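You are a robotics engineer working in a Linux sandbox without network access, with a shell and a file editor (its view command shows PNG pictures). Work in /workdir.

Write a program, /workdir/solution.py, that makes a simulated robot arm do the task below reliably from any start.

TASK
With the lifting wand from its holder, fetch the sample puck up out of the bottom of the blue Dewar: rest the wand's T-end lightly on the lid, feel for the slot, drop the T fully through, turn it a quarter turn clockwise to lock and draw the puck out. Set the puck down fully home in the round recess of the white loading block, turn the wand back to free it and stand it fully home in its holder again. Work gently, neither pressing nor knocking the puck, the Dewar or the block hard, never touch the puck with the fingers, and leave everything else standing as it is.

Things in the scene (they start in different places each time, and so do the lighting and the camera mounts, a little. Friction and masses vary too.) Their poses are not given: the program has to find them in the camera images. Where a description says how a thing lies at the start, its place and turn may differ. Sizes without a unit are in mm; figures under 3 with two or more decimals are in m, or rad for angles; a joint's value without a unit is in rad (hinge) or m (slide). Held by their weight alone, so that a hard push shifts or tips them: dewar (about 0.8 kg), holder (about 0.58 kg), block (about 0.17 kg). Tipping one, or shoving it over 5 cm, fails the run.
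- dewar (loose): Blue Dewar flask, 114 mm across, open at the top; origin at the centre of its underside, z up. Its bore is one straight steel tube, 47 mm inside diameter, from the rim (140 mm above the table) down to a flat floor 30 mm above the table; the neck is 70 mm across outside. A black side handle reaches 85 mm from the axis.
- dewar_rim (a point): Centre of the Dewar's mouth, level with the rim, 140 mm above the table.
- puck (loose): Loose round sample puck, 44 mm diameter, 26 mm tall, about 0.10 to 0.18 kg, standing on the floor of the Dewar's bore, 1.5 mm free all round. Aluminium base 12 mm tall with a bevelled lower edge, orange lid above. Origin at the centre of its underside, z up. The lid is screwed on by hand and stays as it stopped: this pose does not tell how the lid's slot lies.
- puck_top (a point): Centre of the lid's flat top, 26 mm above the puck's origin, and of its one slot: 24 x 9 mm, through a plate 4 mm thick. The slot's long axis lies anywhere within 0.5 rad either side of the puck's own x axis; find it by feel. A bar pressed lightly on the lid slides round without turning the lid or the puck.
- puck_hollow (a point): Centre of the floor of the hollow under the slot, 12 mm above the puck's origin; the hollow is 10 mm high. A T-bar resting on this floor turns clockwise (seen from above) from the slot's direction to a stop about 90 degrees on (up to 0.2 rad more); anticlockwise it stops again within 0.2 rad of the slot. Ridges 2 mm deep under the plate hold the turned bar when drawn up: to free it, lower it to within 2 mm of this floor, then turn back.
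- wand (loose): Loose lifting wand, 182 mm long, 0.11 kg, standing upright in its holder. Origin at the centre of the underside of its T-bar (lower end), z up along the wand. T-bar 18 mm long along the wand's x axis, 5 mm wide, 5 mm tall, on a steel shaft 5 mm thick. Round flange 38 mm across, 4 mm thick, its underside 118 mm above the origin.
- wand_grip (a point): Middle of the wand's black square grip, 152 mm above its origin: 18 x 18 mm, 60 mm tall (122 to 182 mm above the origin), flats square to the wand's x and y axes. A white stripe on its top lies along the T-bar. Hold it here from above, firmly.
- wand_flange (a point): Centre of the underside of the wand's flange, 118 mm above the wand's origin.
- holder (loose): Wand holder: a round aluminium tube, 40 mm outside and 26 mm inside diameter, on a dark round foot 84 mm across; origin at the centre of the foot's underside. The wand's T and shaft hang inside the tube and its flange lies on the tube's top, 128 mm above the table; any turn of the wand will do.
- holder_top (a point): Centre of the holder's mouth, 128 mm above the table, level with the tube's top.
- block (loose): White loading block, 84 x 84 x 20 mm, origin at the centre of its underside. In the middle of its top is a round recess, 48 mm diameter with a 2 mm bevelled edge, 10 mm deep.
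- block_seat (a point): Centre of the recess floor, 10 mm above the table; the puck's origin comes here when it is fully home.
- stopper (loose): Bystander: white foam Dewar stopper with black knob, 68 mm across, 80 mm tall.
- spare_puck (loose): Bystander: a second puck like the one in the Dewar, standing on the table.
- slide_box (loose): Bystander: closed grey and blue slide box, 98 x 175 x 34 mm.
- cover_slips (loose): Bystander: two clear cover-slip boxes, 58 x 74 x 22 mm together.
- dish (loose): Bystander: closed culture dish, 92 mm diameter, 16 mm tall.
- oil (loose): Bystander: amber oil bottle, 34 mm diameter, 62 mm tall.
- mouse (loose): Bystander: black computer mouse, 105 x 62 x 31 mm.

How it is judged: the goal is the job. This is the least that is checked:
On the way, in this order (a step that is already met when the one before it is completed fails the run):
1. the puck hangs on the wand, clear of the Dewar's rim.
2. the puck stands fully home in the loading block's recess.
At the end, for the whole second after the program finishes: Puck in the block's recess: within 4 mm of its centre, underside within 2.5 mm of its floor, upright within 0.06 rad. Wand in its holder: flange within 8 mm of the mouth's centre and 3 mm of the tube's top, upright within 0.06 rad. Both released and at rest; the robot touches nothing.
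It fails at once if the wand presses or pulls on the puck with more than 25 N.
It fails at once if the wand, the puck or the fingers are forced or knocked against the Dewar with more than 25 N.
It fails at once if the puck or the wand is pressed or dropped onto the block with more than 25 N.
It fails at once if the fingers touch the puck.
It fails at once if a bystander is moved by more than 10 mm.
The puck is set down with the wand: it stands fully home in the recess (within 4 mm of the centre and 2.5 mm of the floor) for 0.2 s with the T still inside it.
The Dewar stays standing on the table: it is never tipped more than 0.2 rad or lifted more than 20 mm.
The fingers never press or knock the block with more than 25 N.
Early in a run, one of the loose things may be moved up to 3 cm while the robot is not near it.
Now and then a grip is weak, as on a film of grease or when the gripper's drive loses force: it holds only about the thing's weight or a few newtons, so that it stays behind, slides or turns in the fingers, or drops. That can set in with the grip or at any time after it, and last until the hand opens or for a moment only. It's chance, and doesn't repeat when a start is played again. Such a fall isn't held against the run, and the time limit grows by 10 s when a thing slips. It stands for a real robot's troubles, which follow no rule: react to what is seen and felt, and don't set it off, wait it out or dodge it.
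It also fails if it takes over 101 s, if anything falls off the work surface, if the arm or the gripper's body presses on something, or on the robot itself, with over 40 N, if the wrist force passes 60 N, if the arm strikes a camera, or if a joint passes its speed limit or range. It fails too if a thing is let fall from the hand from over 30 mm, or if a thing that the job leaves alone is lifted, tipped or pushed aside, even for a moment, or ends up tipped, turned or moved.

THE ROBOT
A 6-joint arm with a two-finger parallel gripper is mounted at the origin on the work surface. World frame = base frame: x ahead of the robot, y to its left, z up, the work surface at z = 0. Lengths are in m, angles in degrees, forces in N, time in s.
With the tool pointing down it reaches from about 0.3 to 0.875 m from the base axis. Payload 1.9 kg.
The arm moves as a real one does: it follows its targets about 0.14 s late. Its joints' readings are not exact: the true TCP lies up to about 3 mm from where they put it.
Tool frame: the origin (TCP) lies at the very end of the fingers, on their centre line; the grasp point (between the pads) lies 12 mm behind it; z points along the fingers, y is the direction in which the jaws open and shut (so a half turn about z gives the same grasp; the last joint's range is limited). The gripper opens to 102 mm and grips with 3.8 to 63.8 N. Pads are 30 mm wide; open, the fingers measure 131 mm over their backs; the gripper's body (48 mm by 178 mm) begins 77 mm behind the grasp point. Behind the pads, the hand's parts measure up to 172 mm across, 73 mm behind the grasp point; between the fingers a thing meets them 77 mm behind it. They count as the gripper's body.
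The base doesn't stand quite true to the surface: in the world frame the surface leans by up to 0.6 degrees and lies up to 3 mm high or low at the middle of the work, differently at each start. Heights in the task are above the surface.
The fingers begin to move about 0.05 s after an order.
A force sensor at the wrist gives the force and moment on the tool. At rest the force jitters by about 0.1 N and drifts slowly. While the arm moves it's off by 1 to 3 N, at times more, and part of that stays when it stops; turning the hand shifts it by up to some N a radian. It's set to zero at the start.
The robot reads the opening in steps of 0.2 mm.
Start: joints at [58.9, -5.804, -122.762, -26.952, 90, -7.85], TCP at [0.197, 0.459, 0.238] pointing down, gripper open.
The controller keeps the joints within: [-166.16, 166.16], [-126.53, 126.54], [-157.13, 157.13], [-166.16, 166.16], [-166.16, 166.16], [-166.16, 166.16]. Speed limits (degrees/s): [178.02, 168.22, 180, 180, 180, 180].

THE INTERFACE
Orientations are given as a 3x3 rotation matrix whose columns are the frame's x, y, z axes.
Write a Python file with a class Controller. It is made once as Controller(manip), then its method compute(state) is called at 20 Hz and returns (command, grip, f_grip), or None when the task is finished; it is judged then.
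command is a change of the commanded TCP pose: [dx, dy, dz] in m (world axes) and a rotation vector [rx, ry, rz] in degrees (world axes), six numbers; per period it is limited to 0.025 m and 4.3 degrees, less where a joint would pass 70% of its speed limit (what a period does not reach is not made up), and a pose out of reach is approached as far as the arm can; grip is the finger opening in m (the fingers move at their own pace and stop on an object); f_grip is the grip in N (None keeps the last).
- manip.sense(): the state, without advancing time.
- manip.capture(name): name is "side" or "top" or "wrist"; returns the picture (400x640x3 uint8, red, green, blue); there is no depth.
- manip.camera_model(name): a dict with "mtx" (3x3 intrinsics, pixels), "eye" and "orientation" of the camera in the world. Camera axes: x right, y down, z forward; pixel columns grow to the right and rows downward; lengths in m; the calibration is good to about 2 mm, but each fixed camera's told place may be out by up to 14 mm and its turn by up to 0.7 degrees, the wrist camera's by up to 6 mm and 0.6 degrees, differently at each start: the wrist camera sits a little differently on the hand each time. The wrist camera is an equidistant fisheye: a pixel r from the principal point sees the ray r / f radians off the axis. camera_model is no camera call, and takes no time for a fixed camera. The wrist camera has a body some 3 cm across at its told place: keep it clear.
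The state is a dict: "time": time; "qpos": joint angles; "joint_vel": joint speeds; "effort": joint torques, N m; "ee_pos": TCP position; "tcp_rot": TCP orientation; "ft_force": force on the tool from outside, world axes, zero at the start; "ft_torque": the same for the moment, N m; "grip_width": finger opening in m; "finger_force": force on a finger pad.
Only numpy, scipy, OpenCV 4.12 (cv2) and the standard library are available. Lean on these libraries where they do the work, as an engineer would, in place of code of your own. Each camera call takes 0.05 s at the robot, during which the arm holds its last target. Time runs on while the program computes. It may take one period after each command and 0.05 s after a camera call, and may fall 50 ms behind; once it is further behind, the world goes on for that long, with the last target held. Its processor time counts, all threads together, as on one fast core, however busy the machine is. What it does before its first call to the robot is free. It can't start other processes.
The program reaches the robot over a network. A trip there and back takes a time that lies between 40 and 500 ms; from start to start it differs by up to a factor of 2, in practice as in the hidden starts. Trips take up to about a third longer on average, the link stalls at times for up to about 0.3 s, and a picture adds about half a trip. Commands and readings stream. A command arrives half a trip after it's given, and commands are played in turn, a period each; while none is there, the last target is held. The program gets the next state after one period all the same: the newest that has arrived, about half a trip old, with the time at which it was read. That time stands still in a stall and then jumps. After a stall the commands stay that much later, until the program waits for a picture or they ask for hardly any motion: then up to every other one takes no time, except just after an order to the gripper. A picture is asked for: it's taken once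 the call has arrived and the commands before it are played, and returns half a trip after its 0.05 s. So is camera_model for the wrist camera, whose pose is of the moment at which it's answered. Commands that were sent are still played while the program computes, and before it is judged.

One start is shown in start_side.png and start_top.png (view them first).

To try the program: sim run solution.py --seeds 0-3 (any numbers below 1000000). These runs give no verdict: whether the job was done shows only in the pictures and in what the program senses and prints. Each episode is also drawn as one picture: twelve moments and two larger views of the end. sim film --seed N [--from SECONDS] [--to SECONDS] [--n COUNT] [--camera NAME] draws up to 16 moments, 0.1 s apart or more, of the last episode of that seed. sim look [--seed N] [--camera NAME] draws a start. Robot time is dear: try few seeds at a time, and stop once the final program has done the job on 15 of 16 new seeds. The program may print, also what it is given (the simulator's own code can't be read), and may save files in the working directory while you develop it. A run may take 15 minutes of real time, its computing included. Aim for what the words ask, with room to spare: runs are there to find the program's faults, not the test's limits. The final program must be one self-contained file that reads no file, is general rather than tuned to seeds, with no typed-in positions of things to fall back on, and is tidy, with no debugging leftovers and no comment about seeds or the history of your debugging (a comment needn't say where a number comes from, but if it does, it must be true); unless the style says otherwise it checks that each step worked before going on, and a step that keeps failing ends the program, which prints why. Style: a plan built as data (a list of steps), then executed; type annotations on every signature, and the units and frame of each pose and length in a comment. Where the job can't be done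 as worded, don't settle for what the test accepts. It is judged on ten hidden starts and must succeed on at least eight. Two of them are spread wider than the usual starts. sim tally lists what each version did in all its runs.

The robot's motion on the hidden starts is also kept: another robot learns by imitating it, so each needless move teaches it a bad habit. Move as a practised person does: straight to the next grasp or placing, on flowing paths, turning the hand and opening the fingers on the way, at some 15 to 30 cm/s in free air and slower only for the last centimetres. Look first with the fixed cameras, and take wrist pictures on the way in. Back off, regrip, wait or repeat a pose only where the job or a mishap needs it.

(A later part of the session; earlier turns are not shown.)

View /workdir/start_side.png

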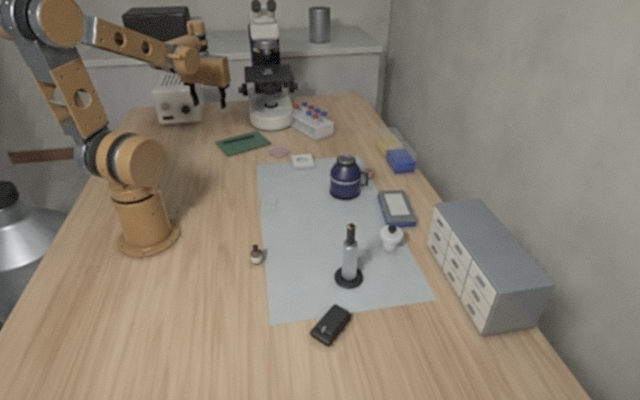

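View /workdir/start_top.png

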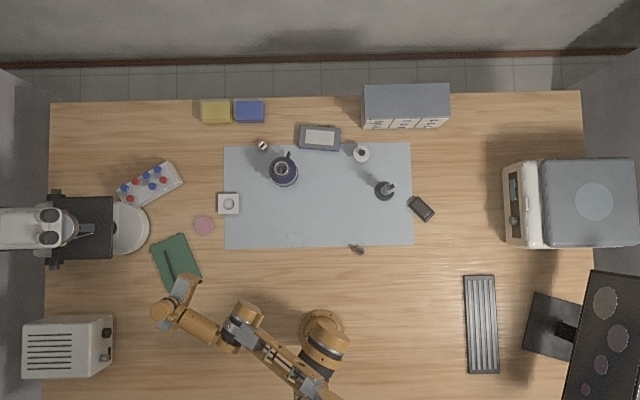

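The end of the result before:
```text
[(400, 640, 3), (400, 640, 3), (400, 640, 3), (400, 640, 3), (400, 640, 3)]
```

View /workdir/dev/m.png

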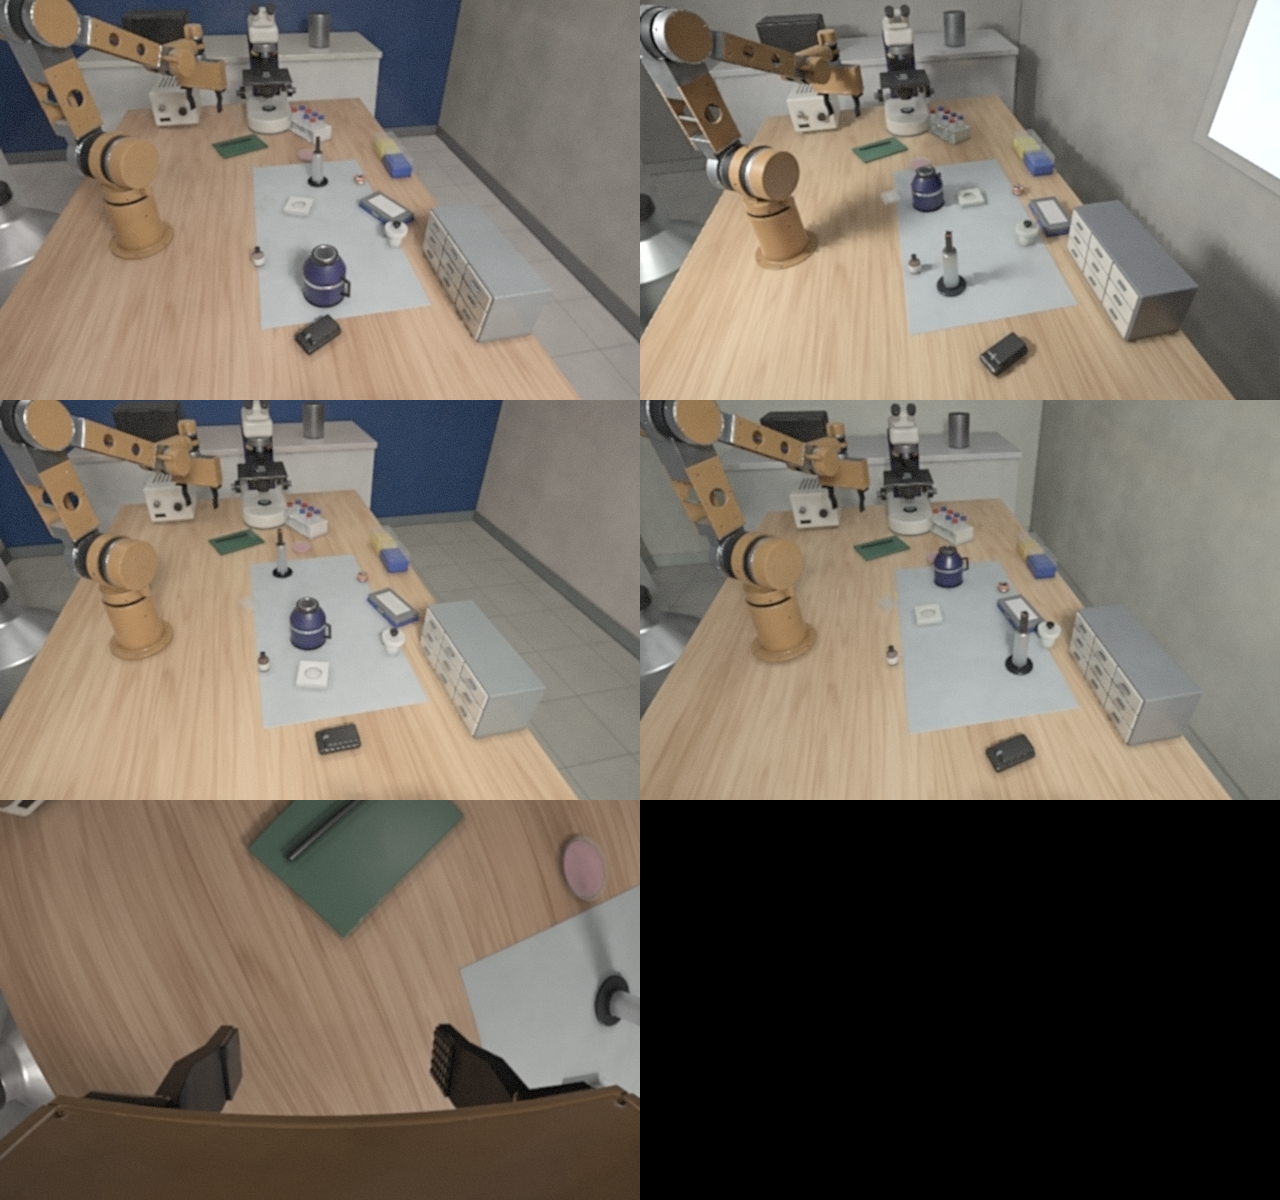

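```bash
cd /workdir; mkdir -p data/look; for s in $(seq 0 39); do for c in top side; do f=$(sim look --seed $s --camera $c | awk '{print $2}'); mv $f data/look/${c}_$s.png; done; done; python3 -c "
import cv2,numpy as np
I=[cv2.resize(cv2.imread(f'data/look/top_{i}.png')[105:275,190:450],None,fx=2,fy=2,interpolation=cv2.INTER_CUBIC) for i in range(12)]
cv2.imwrite('dev/m.png',np.vstack([np.hstack(I[i:i+3]) for i in range(0,12,3)]))"; sim tally
```

View /workdir/dev/m.png

```text
version 1, dev/cap.py: 2 runs, on seeds 0-1; peak wrist force 0 N, highest fall 0 mm, largest shift of a thing to be left alone 0 mm
The program as it stands hasn't run.
```

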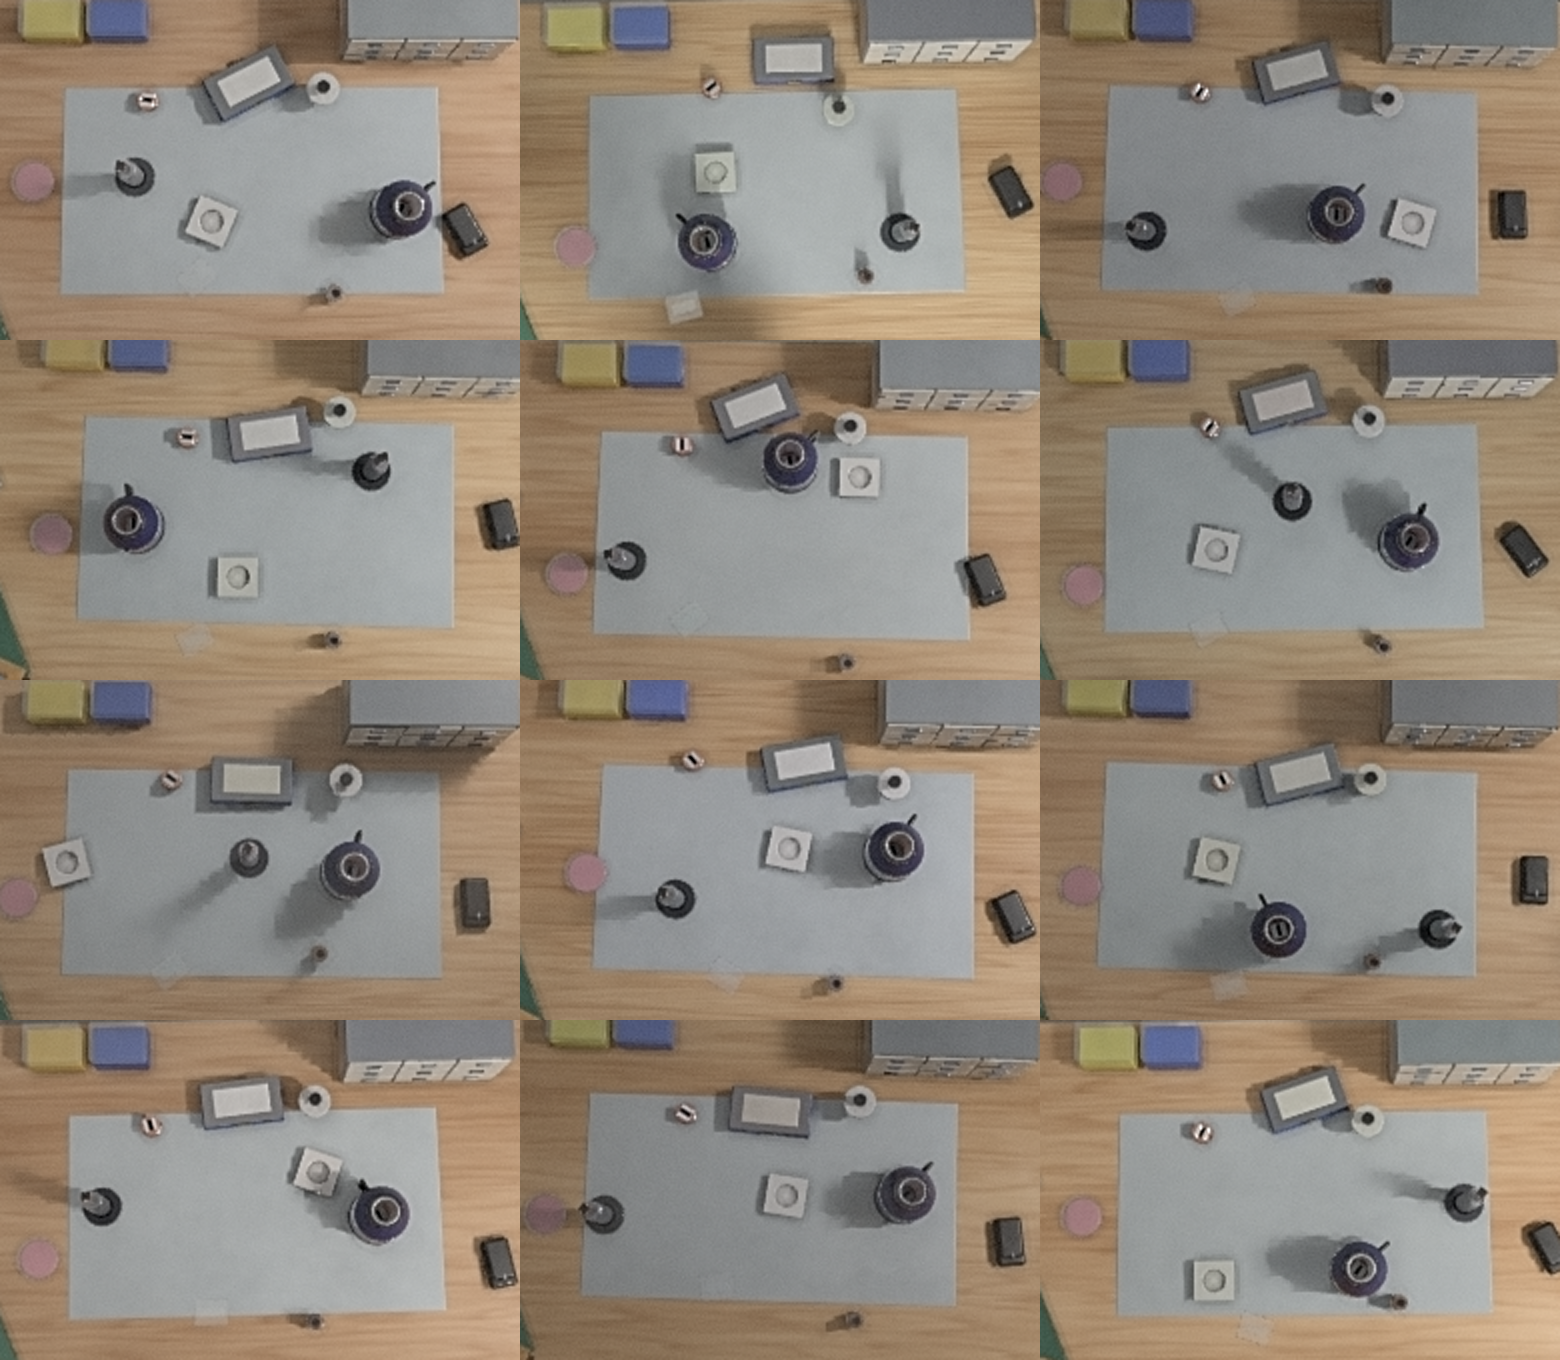

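```bash
cd /workdir; cat > dev/coarse.py <<'E'
import numpy as np, cv2, pickle, glob
CELL=0.003
XS=np.arange(0.15,0.93,CELL); YS=np.arange(-0.65,0.65,CELL)
GX,GY=np.meshgrid(XS,YS,indexing='ij')
def proj(m,P):
    c=(P-m['eye'])@m['orientation']; K=m['mtx']
    return np.stack([K[0,0]*c[...,0]/c[...,2]+K[0,2],K[1,1]*c[...,1]/c[...,2]+K[1,2]],-1)
def ortho(img,m,z):
    uv=proj(m,np.stack([GX,GY,np.full_like(GX,z)],-1)).astype(np.float32)
    return cv2.remap(img,uv,None,cv2.INTER_LINEAR,borderMode=cv2.BORDER_REPLICATE)
def ring(r0,r1,a0=0,a1=360):
    n=int(r1/CELL)+1; g=np.arange(-n,n+1)*CELL; X,Y=np.meshgrid(g,g,indexing='ij'); r=np.hypot(X,Y); a=(np.degrees(np.arctan2(Y,X))-a0)%360
    k=((r>=r0)&(r<=r1)&(a<=a1-a0)).astype(np.float32); return k/k.sum()
def mean(im,*a): return cv2.filter2D(im,-1,ring(*a))
def scores(img,m):
    L=np.log(img.astype(np.float32)+8)
    g=L.mean(2); blue=L[...,2]-L[...,1]
    sat=L.max(2)-L.min(2)
    o=ortho(g,m,0.07); b=np.clip(ortho(blue,m,0.07),0,0.3)
    S=range(0,360,45)
    con=np.sort([mean(o,.064,.074,a,a+45)-mean(o,.042,.052,a,a+45) for a in S],0)
    dew=con[1:5].mean(0).clip(0,None)*mean(b,.036,.052)
    o=ortho(g,m,0.008)
    con=np.sort([mean(o,.046,.054,a,a+45)-mean(o,.028,.038,a,a+45) for a in S],0)
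    tube=mean(ortho(g,m,0.09),0,.016)-mean(o,.028,.038)
    hol=con[1:5].mean(0)+0.5*tube.clip(None,0.5)
    o=ortho(g,m,0.02)
    con=np.sort([mean(o,.027,.039,a,a+45)-mean(o,.060,.068,a,a+45) for a in S],0)
    r=mean(o,.027,.039); sd=np.sqrt((mean(o*o,.027,.039)-r*r).clip(0,None))
    blk=con[1:5].mean(0)-sd-0.5*np.abs(mean(o,0,.012)-r)-0.5*mean(ortho(sat,m,.02),0,.039)+0.5*(r-mean(o,.019,.025)).clip(None,0.15)
    return dew,hol,blk
if __name__=='__main__':
    m=pickle.load(open(sorted(glob.glob('data/cap*'))[0],'rb'))['top_m']
    T=[]
    for s in range(40):
        img=cv2.imread(f'data/look/top_{s}.png')[...,::-1].copy()
        out=''
        for sc,c in zip(scores(img,m),[(0,0,255),(255,0,0),(0,255,0)]):
            R=np.hypot(GX,GY); sc=np.where((R>.28)&(R<.88),sc,-9)
            i=np.unravel_index(sc.argmax(),sc.shape); p=np.array([GX[i],GY[i],0.02])
            far=np.hypot(GX-p[0],GY-p[1])>.06
            out+=' | %.3f %.3f  %.2f %.2f'%(p[0],p[1],sc[i],sc[far].max())
            cv2.circle(img,tuple(int(v) for v in proj(m,p)),18,c,1)
        print(s,out); T.append(img[105:275,170:470,::-1])
    cv2.imwrite('dev/m.png',np.vstack([np.hstack(T[i:i+5]) for i in range(0,40,5)]))
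E
python3 dev/coarse.py
```

View /workdir/dev/m.png

```text
0  | 0.528 -0.308  0.10 0.01 | 0.609 0.250  0.96 0.54 | 0.444 -0.359  0.21 0.14
1  | 0.465 0.133  0.10 0.00 | 0.483 -0.266  1.12 0.51 | 0.612 0.118  0.12 0.10
2  | 0.519 -0.092  0.13 0.01 | 0.495 0.310  1.20 0.57 | 0.501 -0.251  0.17 0.10
3  | 0.588 0.244  0.12 0.00 | 0.699 -0.257  1.25 0.65 | 0.762 -0.182  0.29 0.10
4  | 0.711 -0.038  0.11 0.01 | 0.513 0.310  1.10 0.56 | 0.684 -0.185  0.13 0.08
5  | 0.543 -0.242  0.11 0.01 | 0.636 0.001  1.43 0.55 | 0.534 0.160  0.16 0.09
6  | 0.570 -0.200  0.05 0.00 | 0.603 0.004  0.83 0.44 | 0.597 0.391  0.16 0.09
7  | 0.609 -0.254  0.12 0.01 | 0.516 0.208  1.21 0.60 | 0.618 -0.038  0.19 0.07
8  | 0.450 0.025  0.13 0.00 | 0.447 -0.305  1.27 0.80 | 0.597 0.160  0.11 0.06
9  | 0.558 -0.263  0.10 0.01 | 0.585 0.319  1.19 0.64 | 0.660 0.346  0.08 0.06
10  | 0.597 -0.275  0.05 0.01 | 0.570 0.355  0.79 0.52 | 0.603 -0.029  0.17 0.04
11  | 0.447 -0.134  0.09 0.01 | 0.585 -0.362  0.92 0.69 | 0.429 0.166  0.11 0.03
12  | 0.636 -0.212  0.12 0.01 | 0.627 0.358  1.12 0.54 | 0.495 0.145  0.15 0.08
13  | 0.483 -0.260  0.05 0.01 | 0.615 0.178  0.93 0.46 | 0.705 0.049  0.16 0.09
14  | 0.705 0.268  0.15 0.00 | 0.603 -0.176  1.21 0.59 | 0.666 0.091  0.17 0.14
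15  | 0.675 0.124  0.05 0.00 | 0.444 -0.203  0.86 0.34 | 0.498 0.160  0.14 0.07
16  | 0.396 -0.338  0.08 0.01 | 0.537 0.232  1.34 0.55 | 0.732 0.103  0.19 0.15
17  | 0.507 -0.119  0.06 0.00 | 0.576 -0.386  0.61 0.52 | 0.477 0.205  0.11 0.08
18  | 0.684 0.049  0.13 0.00 | 0.573 -0.332  1.07 0.53 | 0.642 0.301  0.15 0.08
19  | 0.414 0.310  0.05 0.00 | 0.525 -0.344  0.70 0.54 | 0.546 0.091  0.13 0.04
20  | 0.486 0.010  0.16 0.01 | 0.606 -0.308  0.82 0.53 | 0.519 0.340  0.18 0.09
21  | 0.555 -0.152  0.06 0.00 | 0.558 0.052  0.83 0.53 | 0.591 0.199  0.11 0.06
22  | 0.489 -0.290  0.10 0.01 | 0.480 -0.098  1.15 0.78 | 0.585 0.355  0.20 0.10
23  | 0.708 0.019  0.14 0.01 | 0.507 0.334  1.08 0.53 | 0.651 -0.275  0.12 0.07
24  | 0.582 -0.098  0.06 0.00 | 0.477 0.304  1.30 0.56 | 0.702 -0.053  0.16 0.13
25  | 0.447 -0.341  0.03 0.00 | 0.531 0.163  0.94 0.47 | 0.489 0.022  0.10 0.04
26  | 0.678 0.127  0.08 0.00 | 0.522 -0.239  0.79 0.50 | 0.681 -0.059  0.16 0.04
27  | 0.720 -0.071  0.13 0.01 | 0.657 0.316  1.06 0.57 | 0.486 -0.260  0.10 0.09
28  | 0.495 0.343  0.11 0.00 | 0.609 -0.215  1.30 0.55 | 0.516 -0.065  0.15 0.11
29  | 0.510 -0.077  0.12 0.01 | 0.408 0.103  1.19 0.68 | 0.495 -0.401  0.20 0.16
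30  | 0.540 -0.305  0.09 0.01 | 0.498 0.019  1.11 0.56 | 0.552 0.244  0.17 0.08
31  | 0.630 -0.176  0.11 0.01 | 0.609 0.196  1.20 0.80 | 0.723 -0.140  0.10 0.07
32  | 0.501 -0.029  0.13 0.00 | 0.537 -0.473  0.65 0.52 | 0.411 -0.062  0.11 0.09
33  | 0.642 -0.278  0.10 0.01 | 0.549 0.346  0.77 0.63 | 0.558 0.019  0.16 0.07
34  | 0.534 -0.029  0.04 0.00 | 0.645 -0.158  0.90 0.45 | 0.489 0.280  0.15 0.08
35  | 0.471 -0.176  0.04 0.00 | 0.630 -0.059  0.85 0.36 | 0.501 0.289  0.10 0.08
36  | 0.534 0.214  0.08 0.01 | 0.597 0.106  0.90 0.45 | 0.612 -0.272  0.16 0.04
37  | 0.648 0.013  0.11 0.01 | 0.606 0.265  1.13 0.62 | 0.708 0.100  0.19 0.12
38  | 0.696 -0.086  0.06 0.00 | 0.501 -0.221  0.94 0.49 | 0.480 -0.140  0.10 0.09
39  | 0.462 0.199  0.15 0.00 | 0.609 -0.026  1.18 0.64 | 0.663 -0.212  0.12 0.08
```

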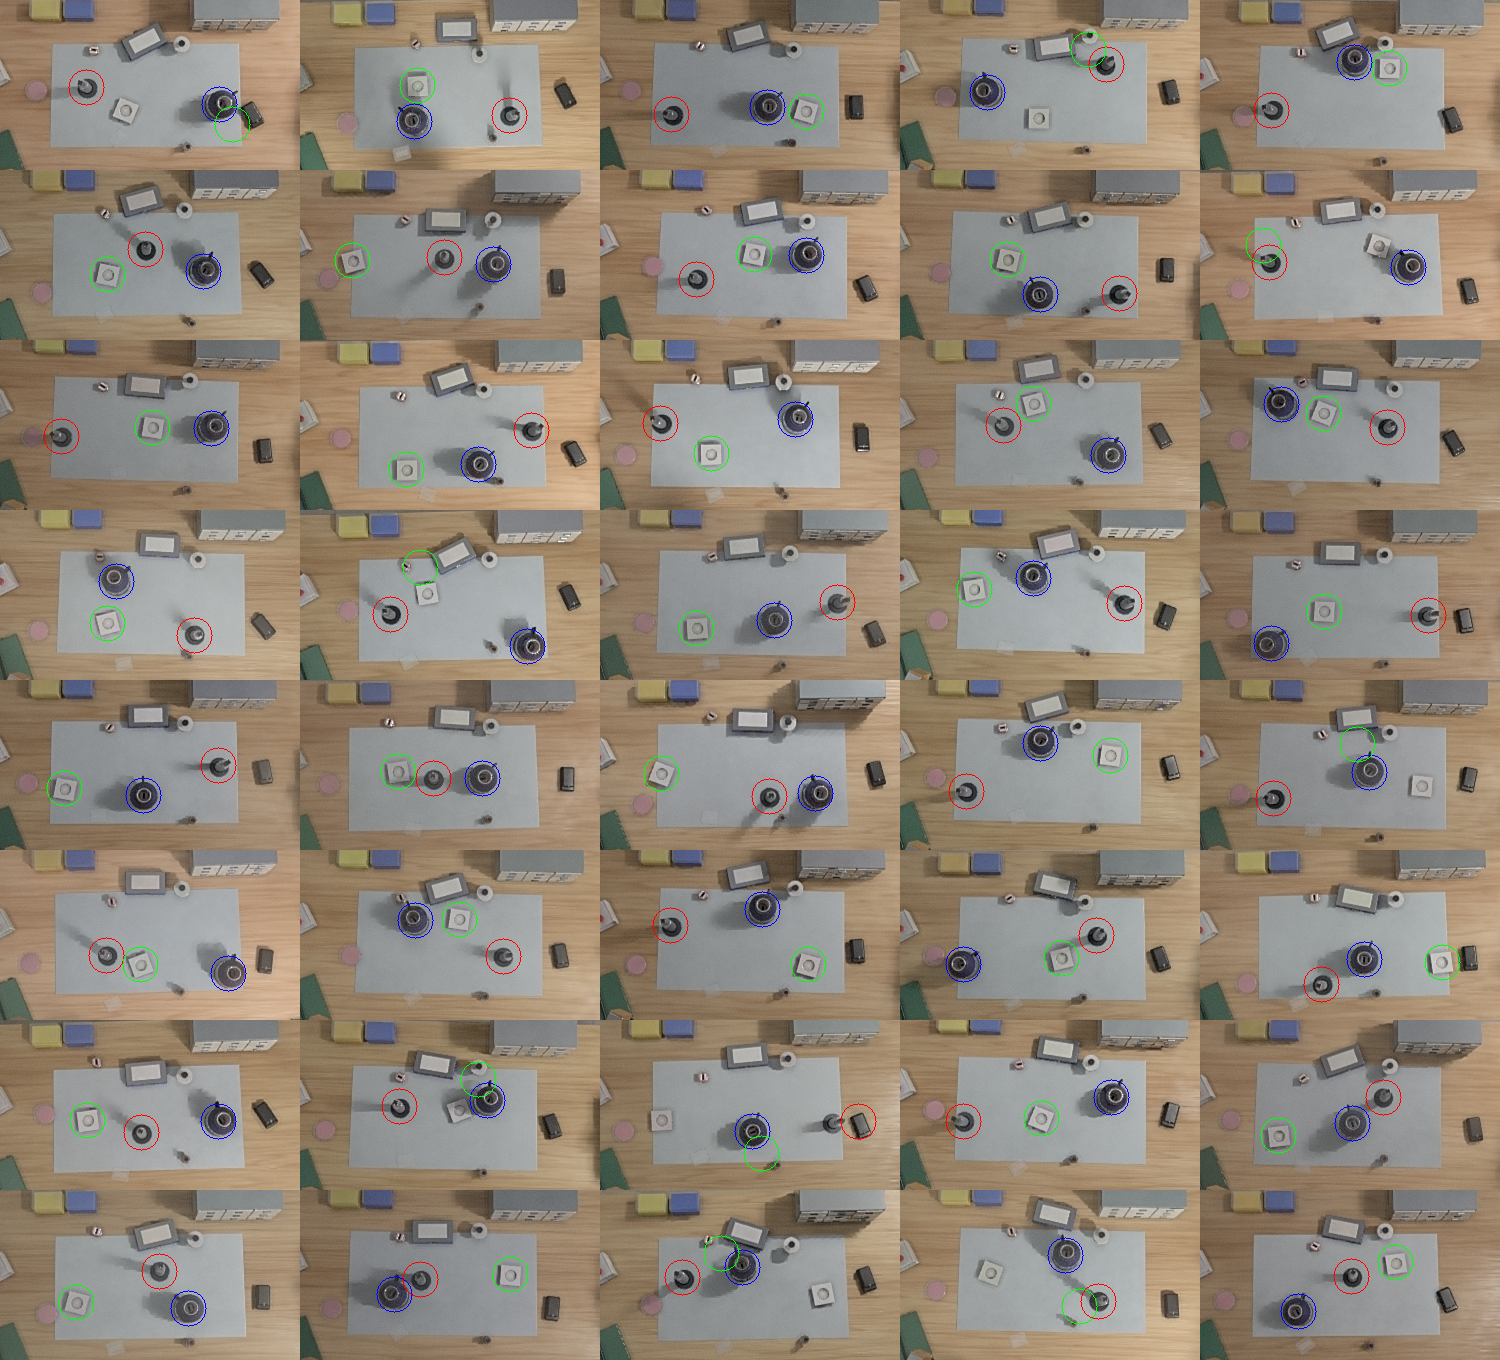

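```bash
cd /workdir; cat > dev/coarse2.py <<'E'
import numpy as np, cv2, pickle, glob, time
import sys; sys.path.insert(0,'/workdir/dev')
from coarse import *
def shift(im,dx,dy):
    return cv2.warpAffine(im,np.float32([[1,0,dy/CELL],[0,1,dx/CELL]]),im.shape[::-1],flags=cv2.INTER_LINEAR|cv2.WARP_INVERSE_MAP)
def scores(img,m):
    L=np.log(img.astype(np.float32)+8)
    g=L.mean(2); blue=L[...,2]-L[...,1]
    o=ortho(g,m,0.07); b=np.clip(ortho(blue,m,0.07),0,0.3)
    S=range(0,360,45)
    con=np.sort([mean(o,.064,.074,a,a+45)-mean(o,.042,.052,a,a+45) for a in S],0)
    dew=con[1:5].mean(0).clip(0,None)*mean(b,.036,.052)
    o=ortho(g,m,0.008)
    con=np.sort([mean(o,.046,.054,a,a+45)-mean(o,.028,.038,a,a+45) for a in S],0)
    tube=mean(ortho(g,m,0.09),0,.016)-mean(o,.028,.038)
    hol=con[1:5].mean(0).clip(0,None)*tube.clip(0,0.5)
    o=ortho(g,m,0.02)
    red=ortho(L[...,0],m,0.02)
    sm=cv2.GaussianBlur(red,(0,0),0.8)
    sat=ortho(np.abs(L[...,0]-L[...,2]),m,.02)
    best=np.full(o.shape,-9,np.float32)
    for a in np.radians(np.arange(0,90,10)):
        sides=[]
        for k in range(4):
            n=np.array([np.cos(a+k*np.pi/2),np.sin(a+k*np.pi/2)]); t=np.array([-n[1],n[0]])
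            for u in (-.026,0,.026):
                sides.append((shift(sm,*(n*.035+t*u))-shift(sm,*(n*.048+t*u))).clip(-.2,.2))
        best=np.maximum(best,np.sort(sides,0)[1:9].mean(0))
    r=mean(o,.028,.038)
    rec=(r-mean(o,.019,.025))
    blk=best+rec.clip(None,.08)-0.5*np.abs(mean(o,0,.012)-r)-0.3*mean(sat,0,.039)
    return dew,hol,blk
if __name__=='__main__':
    m=pickle.load(open(sorted(glob.glob('data/cap*'))[0],'rb'))['top_m']
    T=[]
    for s in range(40):
        img=cv2.imread(f'data/look/top_{s}.png')[...,::-1].copy()
        out=''
        t=time.process_time(); SS=scores(img,m); t=time.process_time()-t
        for sc,c in zip(SS,[(0,0,255),(255,0,0),(0,255,0)]):
            R=np.hypot(GX,GY); sc=np.where((R>.28)&(R<.88),sc,-9)
            i=np.unravel_index(sc.argmax(),sc.shape); p=np.array([GX[i],GY[i],0.02])
            far=np.hypot(GX-p[0],GY-p[1])>.06
            out+=' | %.3f %.3f  %.2f %.2f'%(p[0],p[1],sc[i],sc[far].max())
            cv2.circle(img,tuple(int(v) for v in proj(m,p)),18,c,1)
        print(s,out,round(t,2)); T.append(img[105:275,170:470,::-1])
    cv2.imwrite('dev/m.png',np.vstack([np.hstack(T[i:i+5]) for i in range(0,40,5)]))
E
python3 dev/coarse2.py
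```

```bash
cd /workdir; cat > dev/fw.py <<'E'
import numpy as np, cv2, pickle, time
from scipy.spatial.transform import Rotation as Rot
def down(yaw):
    c,s=np.cos(np.radians(yaw)),np.sin(np.radians(yaw))
    return np.array([[c,s,0],[s,-c,0],[0,0,-1.]])
class Base:
    def __init__(s,m):
        s.m=m; s.g=None; s.log=[]; s.pics=[]; s.grip=0.102; s.f=40
    def compute(s,st):
        s.st=st
        if s.g is None:
            s.p=st['ee_pos'].copy(); s.R=st['tcp_rot'].copy(); s.g=s.run()
        p0,R0=s.p.copy(),s.R.copy()
        try: next(s.g)
        except StopIteration:
            pickle.dump({'log':s.log,'pics':s.pics},open('/workdir/data/%s.pkl'%s.name,'wb')); return None
        s.log.append((dict(st),s.p.copy(),s.R.copy()))
        return np.r_[s.p-p0,Rot.from_matrix(s.R@R0.T).as_rotvec(degrees=True)],s.grip,s.f
    def move(s,p,yaw,v=0.25):
        p=np.array(p,float);p0,R0=s.p.copy(),s.R.copy(); rv=Rot.from_matrix(down(yaw)@R0.T).as_rotvec()
        n=int(max(np.linalg.norm(p-p0)/v*1.5,np.degrees(np.linalg.norm(rv))/75*1.5,0.3)*20)+1
        for i in range(1,n+1):
            u=i/n;u=u*u*(3-2*u); s.p=p0+(p-p0)*u; s.R=Rot.from_rotvec(rv*u).as_matrix()@R0; yield
    def wait(s,t):
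        for i in range(int(t*20)): yield
    def pic(s,tag):
        im=s.m.capture('wrist'); cm=s.m.camera_model('wrist'); s.pics.append((tag,im,cm,s.m.sense(),s.p.copy(),s.R.copy()))
E
cat dev/fw.py > dev/e1.py; cat >> dev/e1.py <<'E'
class Controller(Base):
    name='e1'
    def run(s):
        H=np.array([.609,.250]);D=np.array([.528,-.308]);B=np.array([.52,.09])
        s.pic('start')
        for yaw,z in((20,.30),(20,.23),(-70,.23),(110,.23)):
            yield from s.move([*H,z],yaw); yield from s.wait(.5); s.pic('H')
        for yaw,z in((0,.30),(0,.2)):
            yield from s.move([*B,z],yaw); yield from s.wait(.5); s.pic('B')
        for yaw,z in((0,.30),(-90,.3),(60,.3)):
            yield from s.move([*D,z],yaw); yield from s.wait(.5); s.pic('D')
        s.grip=0.018; yield from s.wait(1.5); s.pic('closed')
E
sim run dev/e1.py --seeds 0; python3 -c "
import pickle,cv2,numpy as np
d=pickle.load(open('data/e1.pkl','rb'))
I=[p[1][...,::-1] for p in d['pics']]; I+=[I[0]*0]*(12-len(I))
for p in d['pics']: print(p[0],p[3]['time'],np.round((p[3]['ee_pos']-p[4])*1000,2),np.round(p[3]['ft_force'],2),np.round(p[3]['ft_torque'],3))
cv2.imwrite('dev/m2.png',np.vstack([np.hstack(I[i:i+3]) for i in range(0,12,3)]))"
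```

View /workdir/dev/m2.png

View /workdir/dev/m.png

```text
0  | 0.528 -0.308  0.10 0.01 | 0.609 0.250  0.35 0.12 | 0.510 0.091  0.25 0.11 0.51
1  | 0.465 0.133  0.10 0.00 | 0.483 -0.266  0.43 0.10 | 0.612 0.121  0.26 0.14 0.43
2  | 0.519 -0.092  0.13 0.01 | 0.495 0.310  0.48 0.11 | 0.504 -0.245  0.26 0.16 0.4
3  | 0.588 0.244  0.12 0.00 | 0.699 -0.257  0.49 0.17 | 0.477 0.034  0.24 0.12 0.42
4  | 0.711 -0.038  0.11 0.01 | 0.513 0.310  0.42 0.11 | 0.684 -0.182  0.25 0.15 0.42
5  | 0.543 -0.242  0.11 0.01 | 0.636 0.001  0.59 0.09 | 0.537 0.163  0.26 0.16 0.41
6  | 0.570 -0.200  0.05 0.00 | 0.603 0.004  0.22 0.09 | 0.594 0.394  0.23 0.10 0.41
7  | 0.609 -0.254  0.12 0.01 | 0.516 0.208  0.48 0.16 | 0.618 -0.029  0.27 0.11 0.42
8  | 0.450 0.025  0.13 0.00 | 0.447 -0.305  0.51 0.27 | 0.594 0.160  0.23 0.13 0.42
9  | 0.558 -0.263  0.10 0.01 | 0.585 0.319  0.47 0.15 | 0.654 -0.134  0.23 0.14 0.41
10  | 0.597 -0.275  0.05 0.01 | 0.570 0.355  0.23 0.13 | 0.603 -0.023  0.26 0.14 0.41
11  | 0.447 -0.134  0.09 0.01 | 0.585 -0.365  0.26 0.18 | 0.429 0.166  0.23 0.13 0.43
12  | 0.636 -0.212  0.12 0.01 | 0.627 0.358  0.43 0.09 | 0.498 0.151  0.25 0.13 0.42
13  | 0.483 -0.260  0.05 0.01 | 0.615 0.178  0.32 0.07 | 0.705 0.052  0.26 0.17 0.42
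14  | 0.705 0.268  0.15 0.00 | 0.603 -0.176  0.48 0.14 | 0.666 0.097  0.25 0.16 0.41
15  | 0.675 0.124  0.05 0.00 | 0.444 -0.203  0.26 0.03 | 0.501 0.160  0.25 0.09 0.42
16  | 0.396 -0.338  0.08 0.01 | 0.537 0.232  0.55 0.11 | 0.624 0.082  0.25 0.12 0.41
17  | 0.507 -0.119  0.06 0.00 | 0.573 -0.386  0.09 0.08 | 0.477 0.205  0.24 0.11 0.44
18  | 0.684 0.049  0.13 0.00 | 0.570 -0.332  0.33 0.07 | 0.645 0.307  0.26 0.12 0.42
19  | 0.414 0.310  0.05 0.00 | 0.516 -0.491  0.14 0.14 | 0.546 0.094  0.24 0.11 0.4
20  | 0.486 0.010  0.16 0.01 | 0.606 -0.308  0.22 0.14 | 0.516 0.343  0.26 0.12 0.41
21  | 0.555 -0.152  0.06 0.00 | 0.558 0.052  0.22 0.12 | 0.591 0.202  0.25 0.11 0.42
22  | 0.489 -0.290  0.10 0.01 | 0.480 -0.101  0.39 0.22 | 0.579 0.355  0.26 0.14 0.42
23  | 0.708 0.019  0.14 0.01 | 0.507 0.334  0.42 0.14 | 0.651 -0.269  0.24 0.17 0.43
24  | 0.582 -0.098  0.06 0.00 | 0.477 0.304  0.53 0.13 | 0.522 -0.314  0.24 0.10 0.41
25  | 0.447 -0.341  0.03 0.00 | 0.531 0.163  0.31 0.07 | 0.492 0.025  0.24 0.18 0.43
26  | 0.678 0.127  0.08 0.00 | 0.519 -0.239  0.15 0.13 | 0.681 -0.053  0.26 0.12 0.41
27  | 0.720 -0.071  0.13 0.01 | 0.657 0.316  0.41 0.13 | 0.483 -0.254  0.25 0.15 0.42
28  | 0.495 0.343  0.11 0.00 | 0.609 -0.215  0.53 0.13 | 0.516 -0.062  0.26 0.13 0.42
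29  | 0.510 -0.077  0.12 0.01 | 0.408 0.103  0.47 0.21 | 0.495 -0.395  0.25 0.11 0.42
30  | 0.540 -0.305  0.09 0.01 | 0.498 0.019  0.43 0.10 | 0.555 0.247  0.25 0.10 0.41
31  | 0.630 -0.176  0.11 0.01 | 0.609 0.196  0.48 0.27 | 0.591 -0.050  0.28 0.13 0.42
32  | 0.501 -0.029  0.13 0.00 | 0.537 -0.473  0.17 0.11 | 0.555 0.355  0.24 0.15 0.43
33  | 0.642 -0.278  0.10 0.01 | 0.549 0.346  0.23 0.18 | 0.555 0.025  0.25 0.15 0.42
34  | 0.534 -0.029  0.04 0.00 | 0.645 -0.158  0.25 0.07 | 0.486 0.283  0.25 0.12 0.44
35  | 0.471 -0.176  0.04 0.00 | 0.630 -0.059  0.24 0.05 | 0.501 0.289  0.23 0.10 0.45
36  | 0.534 0.214  0.08 0.01 | 0.597 0.103  0.24 0.06 | 0.612 -0.269  0.26 0.16 0.45
37  | 0.648 0.013  0.11 0.01 | 0.606 0.265  0.44 0.15 | 0.531 -0.320  0.24 0.15 0.45
38  | 0.696 -0.086  0.06 0.00 | 0.501 -0.224  0.27 0.07 | 0.627 0.232  0.22 0.14 0.45
39  | 0.462 0.199  0.15 0.00 | 0.609 -0.026  0.47 0.16 | 0.660 -0.209  0.24 0.10 0.44
```

```text
seed 0: ran (29.32 s)
  peaks (forces smoothed over 0.04 s; joint_speed as a share of its limit): {'wrist_N': 1.47, 'joint_speed': 0.42}
seed 0 drawn, picture: /workdir/pics/film_3_0.png
1 run
start 0.2417 [-0.02 -0.   -0.02] [-0.03 -0.03  0.01] [-0.003  0.005 -0.002]
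H 3.8333 [0.09 0.6  0.54] [ 2.18 -1.68 -0.09] [-0.055 -0.073 -0.035]
H 5.0667 [0.36 0.42 1.11] [ 2.34 -1.75 -0.45] [-0.054 -0.074 -0.018]
H 7.65 [0.34 0.13 0.53] [ 1.5  -7.09 -0.17] [-0.245 -0.048 -0.087]
H 12.1167 [0.29 0.44 0.56] [-2.58 -0.34 -0.32] [-0.013  0.095 -0.002]
B 15.15 [0.24 0.39 0.67] [ 2.85 -2.84 -0.39] [-0.102 -0.102 -0.031]
B 16.5333 [0.46 0.4  1.33] [ 2.77 -2.92  0.09] [-0.11  -0.111 -0.038]
D 19.8083 [0.3  0.56 0.59] [ 3.24 -2.62 -0.19] [-0.101 -0.103 -0.033]
D 22.3833 [0.11 0.19 0.53] [ 0.1  -7.28  0.08] [-0.247 -0.007 -0.066]
D 26.1583 [0.21 0.4  0.46] [ 0.39 -0.12  0.21] [-0.017 -0.014 -0.011]
closed 27.975 [0.18 0.43 0.44] [0.13 0.04 0.21] [ 0.007 -0.015  0.002]
```

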